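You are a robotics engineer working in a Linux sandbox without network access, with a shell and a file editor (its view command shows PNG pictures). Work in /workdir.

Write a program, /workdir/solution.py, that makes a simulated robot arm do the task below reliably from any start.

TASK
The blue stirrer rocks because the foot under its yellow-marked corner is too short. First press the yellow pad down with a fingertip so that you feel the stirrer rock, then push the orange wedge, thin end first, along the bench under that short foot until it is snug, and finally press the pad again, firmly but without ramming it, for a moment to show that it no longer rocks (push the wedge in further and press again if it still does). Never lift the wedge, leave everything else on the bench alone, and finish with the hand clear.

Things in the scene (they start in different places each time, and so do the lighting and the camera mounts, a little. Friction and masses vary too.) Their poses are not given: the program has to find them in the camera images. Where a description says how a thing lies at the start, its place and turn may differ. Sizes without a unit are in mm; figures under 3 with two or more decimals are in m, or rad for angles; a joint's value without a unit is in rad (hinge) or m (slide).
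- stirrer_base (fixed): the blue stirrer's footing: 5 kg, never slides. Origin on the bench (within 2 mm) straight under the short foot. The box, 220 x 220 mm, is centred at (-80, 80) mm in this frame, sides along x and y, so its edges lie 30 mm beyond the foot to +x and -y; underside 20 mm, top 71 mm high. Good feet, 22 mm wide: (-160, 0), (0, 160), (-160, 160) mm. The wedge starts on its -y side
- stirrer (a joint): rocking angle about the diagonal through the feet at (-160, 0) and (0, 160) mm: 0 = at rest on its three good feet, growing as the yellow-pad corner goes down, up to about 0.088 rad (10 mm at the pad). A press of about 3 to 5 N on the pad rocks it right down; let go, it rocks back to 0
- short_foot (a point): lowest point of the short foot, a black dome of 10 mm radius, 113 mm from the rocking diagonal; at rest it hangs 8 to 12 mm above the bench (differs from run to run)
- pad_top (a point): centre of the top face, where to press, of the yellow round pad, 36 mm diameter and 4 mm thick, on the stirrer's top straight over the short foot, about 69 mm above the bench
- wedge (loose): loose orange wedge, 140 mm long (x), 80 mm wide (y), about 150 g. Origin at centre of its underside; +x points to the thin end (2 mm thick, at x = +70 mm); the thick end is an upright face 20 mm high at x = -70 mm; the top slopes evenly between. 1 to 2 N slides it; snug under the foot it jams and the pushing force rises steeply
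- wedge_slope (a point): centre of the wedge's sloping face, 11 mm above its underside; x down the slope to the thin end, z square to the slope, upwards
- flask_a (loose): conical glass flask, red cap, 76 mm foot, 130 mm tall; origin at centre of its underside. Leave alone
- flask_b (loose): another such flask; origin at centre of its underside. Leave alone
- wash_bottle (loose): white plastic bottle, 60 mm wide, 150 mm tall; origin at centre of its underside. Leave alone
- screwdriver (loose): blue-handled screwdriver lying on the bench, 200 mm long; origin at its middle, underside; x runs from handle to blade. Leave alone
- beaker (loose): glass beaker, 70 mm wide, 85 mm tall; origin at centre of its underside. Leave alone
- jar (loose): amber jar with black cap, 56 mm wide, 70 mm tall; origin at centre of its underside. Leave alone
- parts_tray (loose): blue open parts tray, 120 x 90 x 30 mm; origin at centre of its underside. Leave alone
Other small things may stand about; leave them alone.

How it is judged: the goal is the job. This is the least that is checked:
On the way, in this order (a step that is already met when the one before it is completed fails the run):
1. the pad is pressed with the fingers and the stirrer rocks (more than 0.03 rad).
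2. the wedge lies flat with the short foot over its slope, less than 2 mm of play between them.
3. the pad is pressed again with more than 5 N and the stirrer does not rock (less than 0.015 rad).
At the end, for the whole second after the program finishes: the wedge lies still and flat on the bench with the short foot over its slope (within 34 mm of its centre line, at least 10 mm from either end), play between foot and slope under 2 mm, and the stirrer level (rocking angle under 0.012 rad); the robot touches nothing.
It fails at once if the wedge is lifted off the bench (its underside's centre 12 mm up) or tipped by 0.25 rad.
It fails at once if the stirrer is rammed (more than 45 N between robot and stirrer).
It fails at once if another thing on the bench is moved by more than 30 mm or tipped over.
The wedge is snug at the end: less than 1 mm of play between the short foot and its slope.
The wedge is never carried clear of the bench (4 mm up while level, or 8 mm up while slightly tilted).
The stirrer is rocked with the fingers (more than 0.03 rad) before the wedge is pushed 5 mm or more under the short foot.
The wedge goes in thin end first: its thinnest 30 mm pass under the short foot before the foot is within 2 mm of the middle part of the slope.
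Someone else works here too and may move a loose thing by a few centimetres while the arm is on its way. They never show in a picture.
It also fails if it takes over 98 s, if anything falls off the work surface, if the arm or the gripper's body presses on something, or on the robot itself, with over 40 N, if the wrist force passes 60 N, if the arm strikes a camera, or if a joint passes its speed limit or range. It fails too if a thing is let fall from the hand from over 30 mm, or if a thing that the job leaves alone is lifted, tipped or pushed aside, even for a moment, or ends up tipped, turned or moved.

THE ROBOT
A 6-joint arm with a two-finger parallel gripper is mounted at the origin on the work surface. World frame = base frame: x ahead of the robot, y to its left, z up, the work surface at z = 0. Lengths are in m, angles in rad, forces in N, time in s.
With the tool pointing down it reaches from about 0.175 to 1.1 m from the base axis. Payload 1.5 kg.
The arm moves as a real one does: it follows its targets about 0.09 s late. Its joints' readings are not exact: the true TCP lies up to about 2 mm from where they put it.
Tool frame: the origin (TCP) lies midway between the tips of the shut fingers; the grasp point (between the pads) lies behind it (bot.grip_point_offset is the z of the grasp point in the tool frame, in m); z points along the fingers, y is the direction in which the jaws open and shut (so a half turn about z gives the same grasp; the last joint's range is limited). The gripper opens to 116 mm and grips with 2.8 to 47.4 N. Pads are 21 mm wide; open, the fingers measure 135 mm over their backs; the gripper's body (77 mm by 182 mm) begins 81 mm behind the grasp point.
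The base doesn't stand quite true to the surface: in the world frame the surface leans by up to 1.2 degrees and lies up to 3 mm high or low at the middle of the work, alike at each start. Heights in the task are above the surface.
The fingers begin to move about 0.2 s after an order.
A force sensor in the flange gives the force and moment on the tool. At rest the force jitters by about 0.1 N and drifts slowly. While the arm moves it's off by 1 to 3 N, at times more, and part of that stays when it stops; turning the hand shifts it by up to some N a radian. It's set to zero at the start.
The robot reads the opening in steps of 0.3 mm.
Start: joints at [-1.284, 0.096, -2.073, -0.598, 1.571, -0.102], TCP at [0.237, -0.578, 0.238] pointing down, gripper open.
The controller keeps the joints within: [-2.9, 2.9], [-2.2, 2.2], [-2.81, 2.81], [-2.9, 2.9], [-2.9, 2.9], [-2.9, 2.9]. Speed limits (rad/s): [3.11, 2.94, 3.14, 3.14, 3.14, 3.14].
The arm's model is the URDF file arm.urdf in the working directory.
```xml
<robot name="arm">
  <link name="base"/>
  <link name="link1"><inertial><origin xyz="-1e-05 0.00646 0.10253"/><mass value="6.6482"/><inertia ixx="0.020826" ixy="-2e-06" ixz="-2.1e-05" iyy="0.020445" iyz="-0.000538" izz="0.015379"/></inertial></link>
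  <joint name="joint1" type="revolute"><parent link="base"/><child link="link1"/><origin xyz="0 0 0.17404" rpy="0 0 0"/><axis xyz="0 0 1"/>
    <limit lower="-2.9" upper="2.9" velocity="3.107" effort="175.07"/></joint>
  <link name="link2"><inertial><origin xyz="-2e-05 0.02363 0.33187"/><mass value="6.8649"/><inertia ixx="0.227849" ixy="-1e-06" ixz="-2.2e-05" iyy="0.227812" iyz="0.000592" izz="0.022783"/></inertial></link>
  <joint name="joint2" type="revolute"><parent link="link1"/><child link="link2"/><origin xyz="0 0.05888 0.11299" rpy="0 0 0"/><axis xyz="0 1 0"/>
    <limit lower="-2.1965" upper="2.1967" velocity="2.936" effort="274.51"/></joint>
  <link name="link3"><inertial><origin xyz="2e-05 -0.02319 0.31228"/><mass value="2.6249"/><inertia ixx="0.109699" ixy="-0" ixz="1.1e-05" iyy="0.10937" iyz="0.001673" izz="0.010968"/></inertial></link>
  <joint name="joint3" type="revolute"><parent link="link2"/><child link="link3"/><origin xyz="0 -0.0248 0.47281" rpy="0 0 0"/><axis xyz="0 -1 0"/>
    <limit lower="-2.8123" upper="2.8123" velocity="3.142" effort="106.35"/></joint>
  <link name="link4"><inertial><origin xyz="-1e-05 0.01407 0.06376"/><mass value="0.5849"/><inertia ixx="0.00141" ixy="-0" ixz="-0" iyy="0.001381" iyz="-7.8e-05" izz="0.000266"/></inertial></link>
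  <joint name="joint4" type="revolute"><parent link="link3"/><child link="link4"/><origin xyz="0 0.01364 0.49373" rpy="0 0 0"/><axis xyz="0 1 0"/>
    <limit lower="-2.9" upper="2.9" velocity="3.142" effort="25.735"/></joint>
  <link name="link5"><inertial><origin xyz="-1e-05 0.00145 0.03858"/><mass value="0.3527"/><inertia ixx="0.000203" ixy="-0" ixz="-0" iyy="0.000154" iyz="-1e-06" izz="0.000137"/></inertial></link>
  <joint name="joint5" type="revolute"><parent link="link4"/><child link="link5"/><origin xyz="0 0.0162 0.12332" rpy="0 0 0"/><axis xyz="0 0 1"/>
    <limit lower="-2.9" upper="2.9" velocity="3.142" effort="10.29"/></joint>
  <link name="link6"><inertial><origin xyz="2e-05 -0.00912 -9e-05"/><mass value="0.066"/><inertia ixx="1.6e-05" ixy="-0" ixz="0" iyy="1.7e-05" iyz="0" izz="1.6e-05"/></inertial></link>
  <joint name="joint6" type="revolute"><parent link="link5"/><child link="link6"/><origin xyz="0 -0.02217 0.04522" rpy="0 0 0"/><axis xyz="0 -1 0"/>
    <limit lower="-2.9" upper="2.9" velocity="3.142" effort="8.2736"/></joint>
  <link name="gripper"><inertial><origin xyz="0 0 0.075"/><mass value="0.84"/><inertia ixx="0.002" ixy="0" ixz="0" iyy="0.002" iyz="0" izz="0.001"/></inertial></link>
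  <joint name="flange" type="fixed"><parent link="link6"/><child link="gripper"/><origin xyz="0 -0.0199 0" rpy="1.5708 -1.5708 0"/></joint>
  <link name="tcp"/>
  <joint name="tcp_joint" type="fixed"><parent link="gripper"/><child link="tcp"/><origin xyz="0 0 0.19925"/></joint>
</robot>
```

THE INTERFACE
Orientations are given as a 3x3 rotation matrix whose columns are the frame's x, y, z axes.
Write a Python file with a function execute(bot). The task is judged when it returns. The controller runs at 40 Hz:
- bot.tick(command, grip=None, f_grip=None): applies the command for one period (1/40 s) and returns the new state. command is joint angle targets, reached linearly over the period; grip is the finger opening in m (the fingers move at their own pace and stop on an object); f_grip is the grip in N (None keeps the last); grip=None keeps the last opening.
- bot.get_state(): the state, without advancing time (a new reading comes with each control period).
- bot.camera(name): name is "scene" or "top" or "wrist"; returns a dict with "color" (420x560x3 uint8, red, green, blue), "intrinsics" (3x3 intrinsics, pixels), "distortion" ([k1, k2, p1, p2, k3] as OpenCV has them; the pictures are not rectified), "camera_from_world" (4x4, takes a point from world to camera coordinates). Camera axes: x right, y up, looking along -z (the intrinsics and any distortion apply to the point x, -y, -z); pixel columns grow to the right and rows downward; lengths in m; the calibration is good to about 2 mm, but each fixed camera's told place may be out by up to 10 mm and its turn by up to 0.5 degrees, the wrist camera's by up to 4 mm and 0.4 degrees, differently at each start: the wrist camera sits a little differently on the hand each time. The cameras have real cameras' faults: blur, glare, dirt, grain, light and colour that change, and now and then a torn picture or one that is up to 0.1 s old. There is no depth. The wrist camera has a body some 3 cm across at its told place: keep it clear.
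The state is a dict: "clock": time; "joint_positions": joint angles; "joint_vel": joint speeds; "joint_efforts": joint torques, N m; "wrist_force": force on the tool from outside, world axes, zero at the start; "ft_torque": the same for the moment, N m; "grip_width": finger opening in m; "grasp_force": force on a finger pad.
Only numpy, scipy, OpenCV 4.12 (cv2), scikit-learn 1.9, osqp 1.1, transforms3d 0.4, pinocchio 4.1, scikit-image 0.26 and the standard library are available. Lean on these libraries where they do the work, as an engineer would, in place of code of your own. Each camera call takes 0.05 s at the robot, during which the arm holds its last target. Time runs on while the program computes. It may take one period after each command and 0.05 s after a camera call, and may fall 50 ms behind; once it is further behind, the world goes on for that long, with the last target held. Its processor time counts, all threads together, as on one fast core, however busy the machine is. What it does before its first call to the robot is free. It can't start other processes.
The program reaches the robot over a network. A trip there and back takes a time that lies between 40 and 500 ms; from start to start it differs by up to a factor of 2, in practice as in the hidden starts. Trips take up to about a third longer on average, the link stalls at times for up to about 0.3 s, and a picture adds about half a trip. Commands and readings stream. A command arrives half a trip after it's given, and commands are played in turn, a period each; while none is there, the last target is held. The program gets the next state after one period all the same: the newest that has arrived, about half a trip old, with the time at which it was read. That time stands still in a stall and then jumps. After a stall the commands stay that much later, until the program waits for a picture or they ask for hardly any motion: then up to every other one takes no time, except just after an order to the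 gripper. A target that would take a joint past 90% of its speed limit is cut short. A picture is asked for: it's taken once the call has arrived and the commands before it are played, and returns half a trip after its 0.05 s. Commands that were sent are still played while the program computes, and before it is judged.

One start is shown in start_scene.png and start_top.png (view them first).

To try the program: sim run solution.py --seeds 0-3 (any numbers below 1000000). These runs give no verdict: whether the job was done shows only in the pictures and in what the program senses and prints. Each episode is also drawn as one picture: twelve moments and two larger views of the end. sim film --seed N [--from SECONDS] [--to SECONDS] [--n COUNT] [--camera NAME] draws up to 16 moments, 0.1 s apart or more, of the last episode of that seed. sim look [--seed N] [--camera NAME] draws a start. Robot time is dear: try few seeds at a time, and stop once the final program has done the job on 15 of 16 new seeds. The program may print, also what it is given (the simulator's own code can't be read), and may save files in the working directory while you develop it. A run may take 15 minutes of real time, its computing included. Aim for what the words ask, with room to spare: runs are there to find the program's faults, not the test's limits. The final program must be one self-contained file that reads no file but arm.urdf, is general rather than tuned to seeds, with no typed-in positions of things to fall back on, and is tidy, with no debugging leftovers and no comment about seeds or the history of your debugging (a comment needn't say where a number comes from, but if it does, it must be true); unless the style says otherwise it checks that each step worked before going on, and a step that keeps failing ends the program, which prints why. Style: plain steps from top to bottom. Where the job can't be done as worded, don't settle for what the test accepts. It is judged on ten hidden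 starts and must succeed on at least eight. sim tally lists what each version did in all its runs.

View /workdir/start_scene.png

View /workdir/start_top.png

```bash
cd /workdir; ls -la; sim --help; nproc; python3 --version
```

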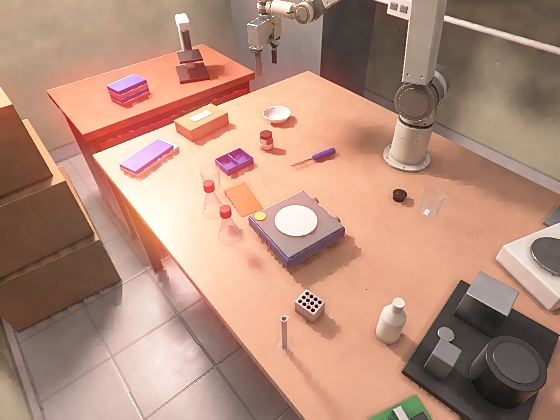

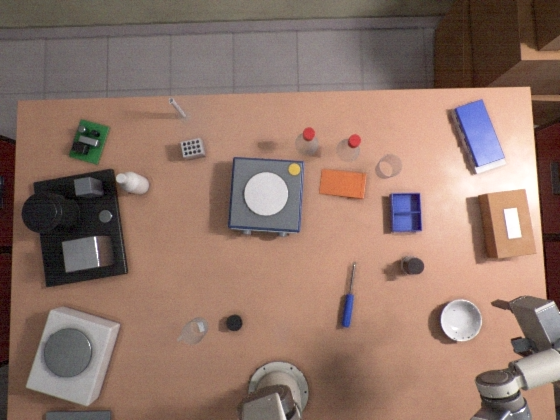

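```text
total 684
drwxr-xr-x  3 agent agent   4096 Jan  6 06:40 .
drwxr-xr-x 23 root  root    4096 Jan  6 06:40 ..
-rw-r--r--  1 agent agent   3054 Jan  1  1970 arm.urdf
drwxr-xr-x  2 agent agent   4096 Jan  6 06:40 pics
-rw-r--r--  1 agent agent 317788 Jan  1  1970 start_scene.png
-rw-r--r--  1 agent agent 362781 Jan  1  1970 start_top.png
usage: sim [-h] {run,look,film,tally} ...

positional arguments:
  {run,look,film,tally}

options:
  -h, --help            show this help message and exit
4
Python 3.13.15
```

```bash
cd /workdir; for c in run look film tally; do sim $c --help; done; ls pics; cat arm.urdf | head -5; for s in 1 2 3; do sim look --seed $s; done
```

```text
usage: sim run [-h] [--seeds SEEDS] [--film] program

positional arguments:
  program

options:
  -h, --help     show this help message and exit
  --seeds SEEDS
  --film
usage: sim look [-h] [--seed SEED] [--camera CAMERA]

options:
  -h, --help       show this help message and exit
  --seed SEED
  --camera CAMERA
usage: sim film [-h] [--seed SEED] [--from START] [--to STOP] [--n N]
                [--camera CAMERA]

options:
  -h, --help       show this help message and exit
  --seed SEED
  --from START
  --to STOP
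  --n N
  --camera CAMERA
usage: sim tally [-h] [program]

positional arguments:
  program

options:
  -h, --help  show this help message and exit
<robot name="arm">
  <link name="base"/>
  <link name="link1"><inertial><origin xyz="-1e-05 0.00646 0.10253"/><mass value="6.6482"/><inertia ixx="0.020826" ixy="-2e-06" ixz="-2.1e-05" iyy="0.020445" iyz="-0.000538" izz="0.015379"/></inertial></link>
  <joint name="joint1" type="revolute"><parent link="base"/><child link="link1"/><origin xyz="0 0 0.17404" rpy="0 0 0"/><axis xyz="0 0 1"/>
    <limit lower="-2.9" upper="2.9" velocity="3.107" effort="175.07"/></joint>
picture: /workdir/pics/look_1.png
picture: /workdir/pics/look_2.png
picture: /workdir/pics/look_3.png
```

View /workdir/pics/look_1.png

View /workdir/pics/look_2.png

View /workdir/pics/look_3.png

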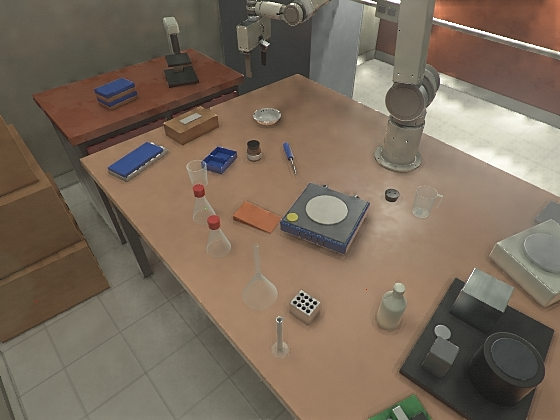

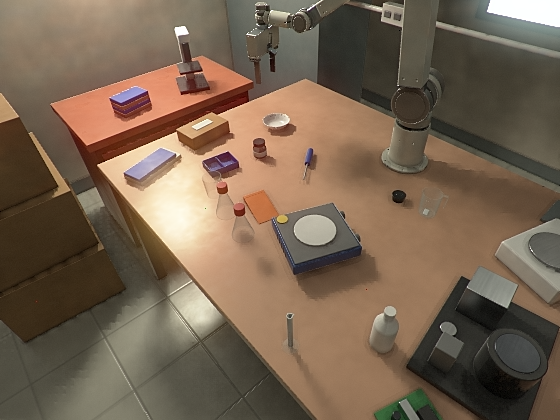

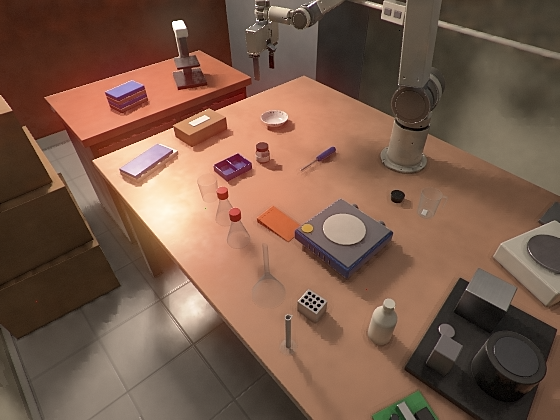

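```bash
cd /workdir; mkdir -p dev/looks; for s in $(seq 0 23); do sim look --seed $s --camera top >/dev/null; ls pics | head -0; cp $(ls -t pics/* | head -1) dev/looks/top_$s.png; done; sim look --seed 1 --camera wrist; ls pics
python3 -c "
import cv2,numpy as np
ims=[cv2.imread(f'dev/looks/top_{s}.png') for s in range(24)]
print(ims[0].shape)
ims=[cv2.resize(i[90:330,170:470],None,fx=1.5,fy=1.5,interpolation=cv2.INTER_CUBIC) for i in ims]
for k in range(2):
  cv2.imwrite(f'dev/m{k}.png',np.vstack([np.hstack(ims[12*k+r*4:12*k+r*4+4]) for r in range(3)]))
"
```

```text
picture: /workdir/pics/look_28.png
look_1.png
look_10.png
look_11.png
look_12.png
look_13.png
look_14.png
look_15.png
look_16.png
look_17.png
look_18.png
look_19.png
look_2.png
look_20.png
look_21.png
look_22.png
look_23.png
look_24.png
look_25.png
look_26.png
look_27.png
look_28.png
look_3.png
look_4.png
look_5.png
look_6.png
look_7.png
look_8.png
look_9.png
(420, 560, 3)
```

View /workdir/dev/m0.png

View /workdir/dev/m1.png

View /workdir/pics/look_28.png

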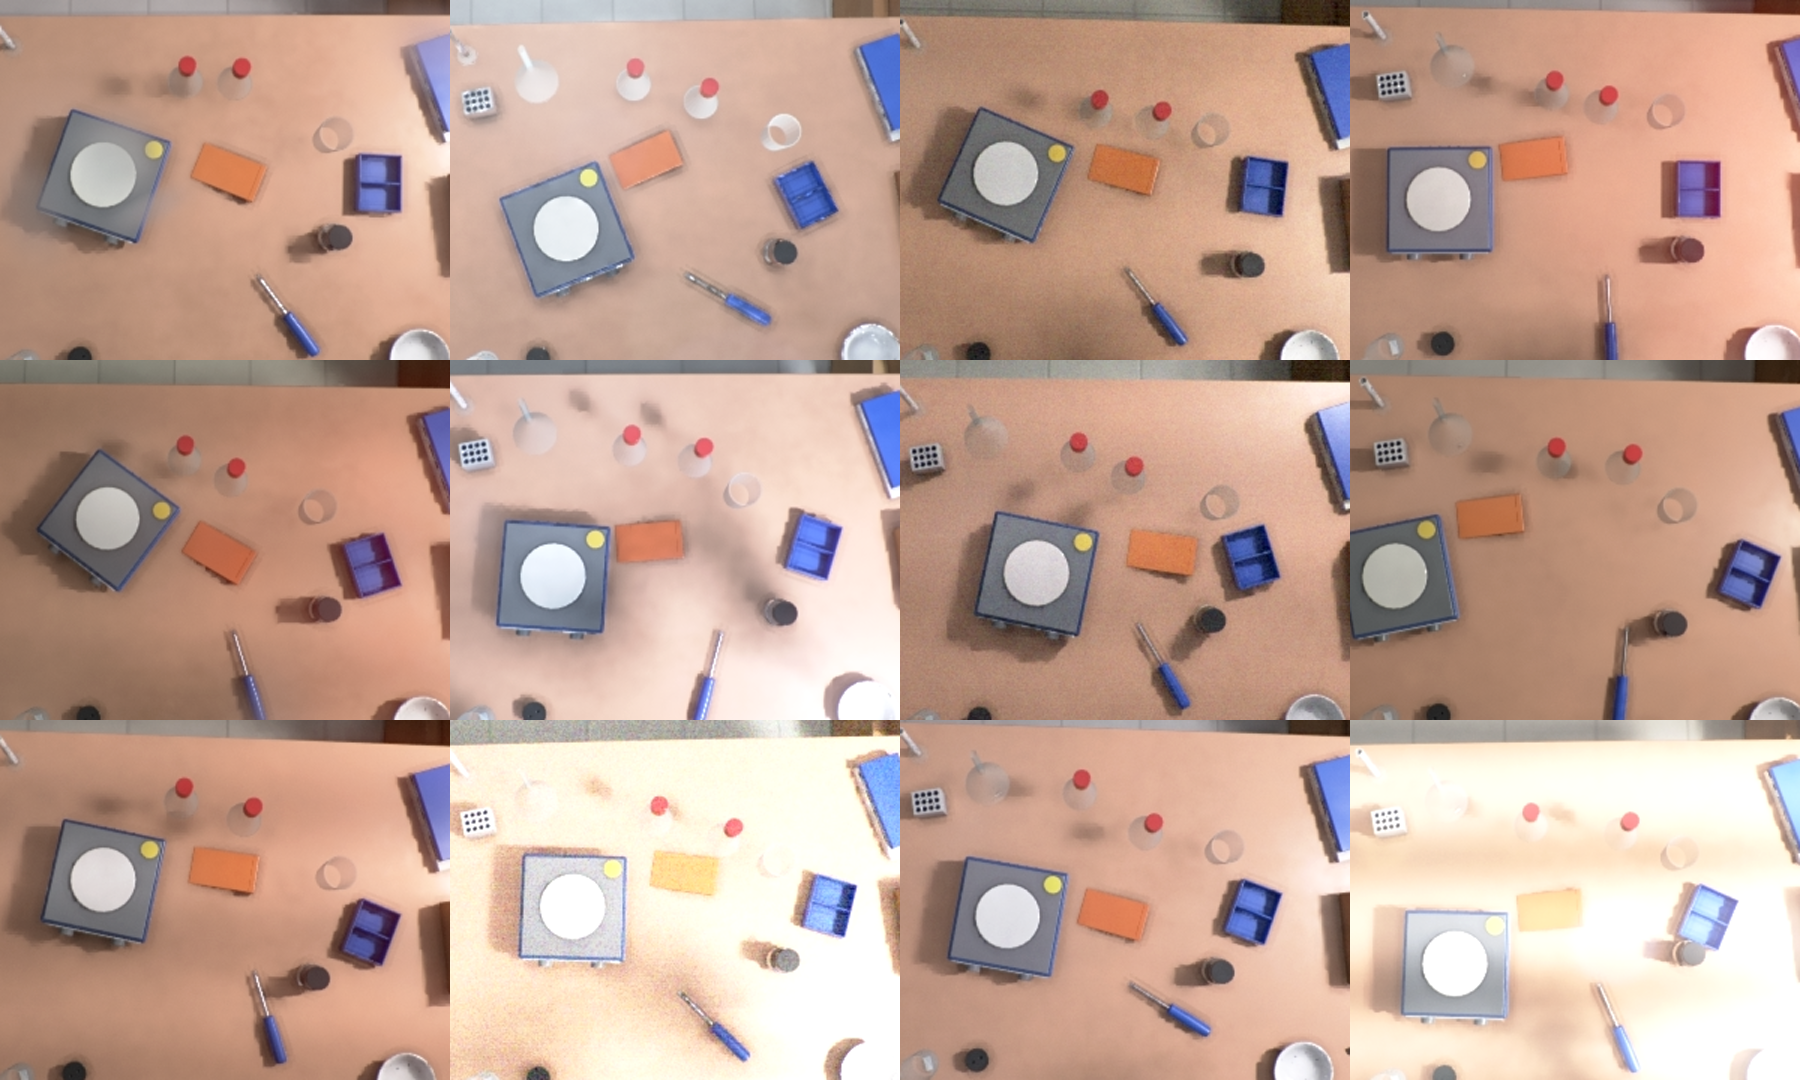

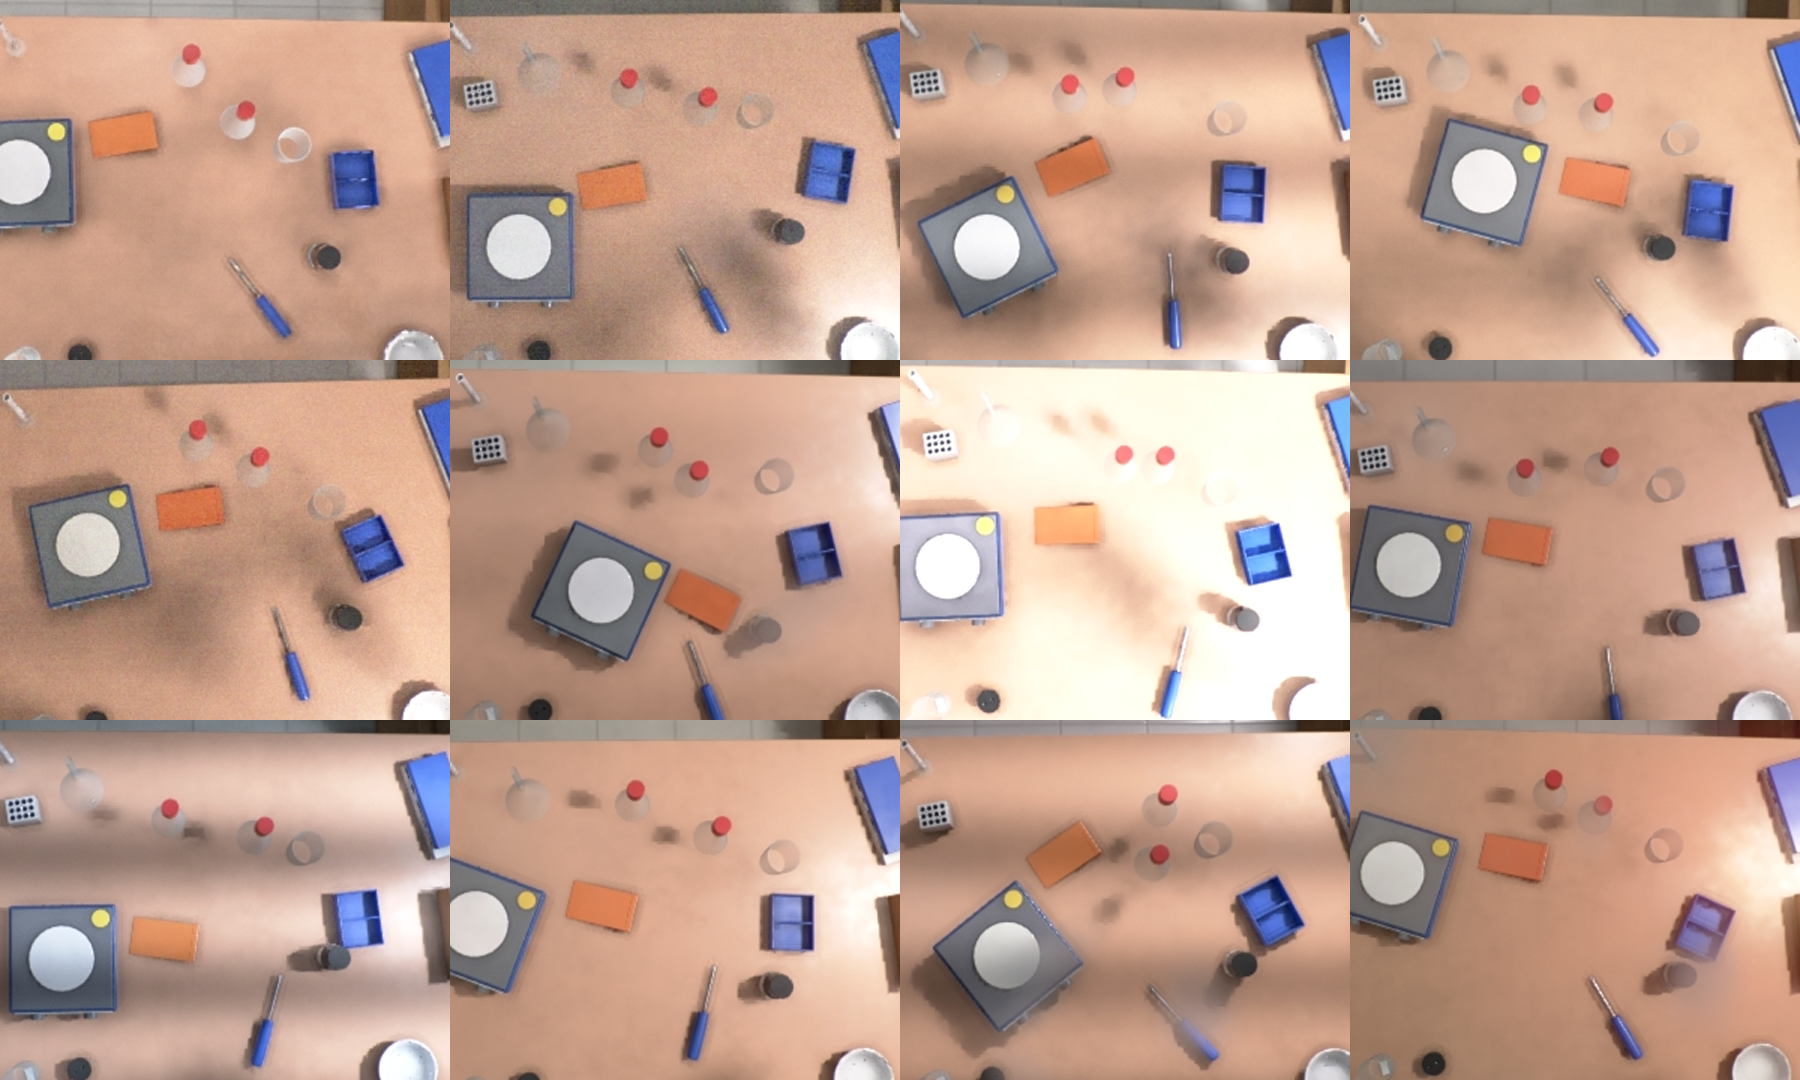

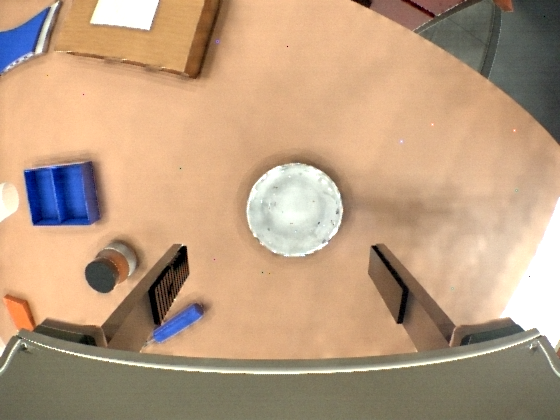

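```bash
cd /workdir; cat > dev/probe0.py <<'E'
import numpy as np, pickle, time
def execute(bot):
    out={}
    print([a for a in dir(bot) if not a.startswith('_')], bot.grip_point_offset)
    s=bot.get_state(); print(s)
    for n in ('top','scene','wrist'):
        out[n]=bot.camera(n); print(n, bot.get_state()['clock']); print({k:v for k,v in out[n].items() if k!='color'})
    q=np.array(s['joint_positions'])
    for i in range(60): s=bot.tick(q,grip=0.0)
    print(s)
    out['wrist_shut']=bot.camera('wrist'); out['s']=s
    pickle.dump(out,open('dev/probe0.pkl','wb'))
E
sim run dev/probe0.py --seeds 0
```

```text
seed 0: ran (4.13 s)
  peaks (forces smoothed over 0.04 s; joint_speed as a share of its limit): {'wrist_N': 0.03, 'joint_speed': 0.0}
  printed:
    ['IKError', 'camera', 'get_state', 'grip_point_offset', 'tick'] -0.0115
    {'clock': 0.0, 'joint_positions': array([-1.28351497,  0.09600437, -2.0737978 , -0.59746845,  1.5708036 ,
           -0.1025498 ]), 'joint_vel': array([ 0.00081572, -0.00039293, -0.00125866, -0.00097795, -0.00154249,
            0.00014242]), 'joint_efforts': array([-1.59388622e-01, -2.85566266e+01,  1.63780597e+01, -2.37672253e+00,
           -7.61416095e-03,  3.93305912e-03]), 'wrist_force': array([0., 0., 0.]), 'ft_torque': array([-7.11302558e-05, -1.00082542e-03,  6.05409707e-04]), 'grasp_force': 0.0, 'grip_width': 0.116116}
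    top 0.2417
    {'intrinsics': array([[379.715  ,   0.     , 279.8675 ],
           [  0.     , 379.2775 , 208.49375],
           [  0.     ,   0.     ,   1.     ]]), 'distortion': array([-0.05389,  0.05909, -0.00084,  0.00067, -0.01916]), 'camera_from_world': array([[-1.01919493e-02, -9.99948027e-01, -2.59683953e-04,
            -3.88510453e-02],
           [ 9.94129929e-01, -1.01606217e-02,  1.07714649e-01,
            -5.90828539e-01],
           [-1.07711690e-01,  8.39662659e-04,  9.94181818e-01,
            -1.15029224e+00],
           [ 0.00000000e+00,  0.00000000e+00,  0.00000000e+00,
             1.00000000e+00]])}
    scene 0.5667
    {'intrinsics': array([[377.475     ,   0.        , 287.94083333],
           [  0.        , 377.06666667, 210.025     ],
           [  0.        ,   0.        ,   1.        ]]), 'distortion': array([-5.457e-02,  6.415e-02,  2.800e-04, -1.000e-05, -2.073e-02]), 'camera_from_world': array([[-0.75645971,  0.65401037,  0.00625679,  0.44545529],
           [-0.45606741, -0.53431803,  0.71169288,  0.19711077],
           [ 0.46879764,  0.53551347,  0.70246288, -1.52761919],
           [ 0.        ,  0.        ,  0.        ,  1.        ]])}
    wrist 0.9
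    {'intrinsics': array([[309.2425,   0.    , 279.5   ],
           [  0.    , 310.4325, 209.5   ],
           [  0.    ,   0.    ,   1.    ]]), 'distortion': array([-0.19975,  0.02   ,  0.     ,  0.     ,  0.     ]), 'camera_from_world': array([[-0.92443197, -0.38134565, -0.00101026,  0.00267934],
           [ 0.36718669, -0.88938731, -0.27233094, -0.56592779],
           [ 0.10295371, -0.25212238,  0.96220312, -0.5916607 ],
           [ 0.        ,  0.        ,  0.        ,  1.        ]])}
    {'clock': 2.4, 'joint_positions': array([-1.28351908,  0.09600884, -2.07382891, -0.59747387,  1.57080523,
           -0.1025031 ]), 'joint_vel': array([-0.00019288,  0.00028611,  0.00137512,  0.00031683, -0.00117744,
            0.00060019]), 'joint_efforts': array([-4.44172603e-01, -3.11928914e+01,  1.57417942e+01, -2.25490688e+00,
           -9.19315242e-03, -8.73645648e-02]), 'wrist_force': array([ 0.09016874,  0.23258554, -0.02253365]), 'ft_torque': array([-0.00331893,  0.00194851, -0.00021498]), 'grasp_force': 0.0, 'grip_width': 0.000308}
seed 0 drawn, picture: /workdir/pics/film_1_0.png
1 run
```

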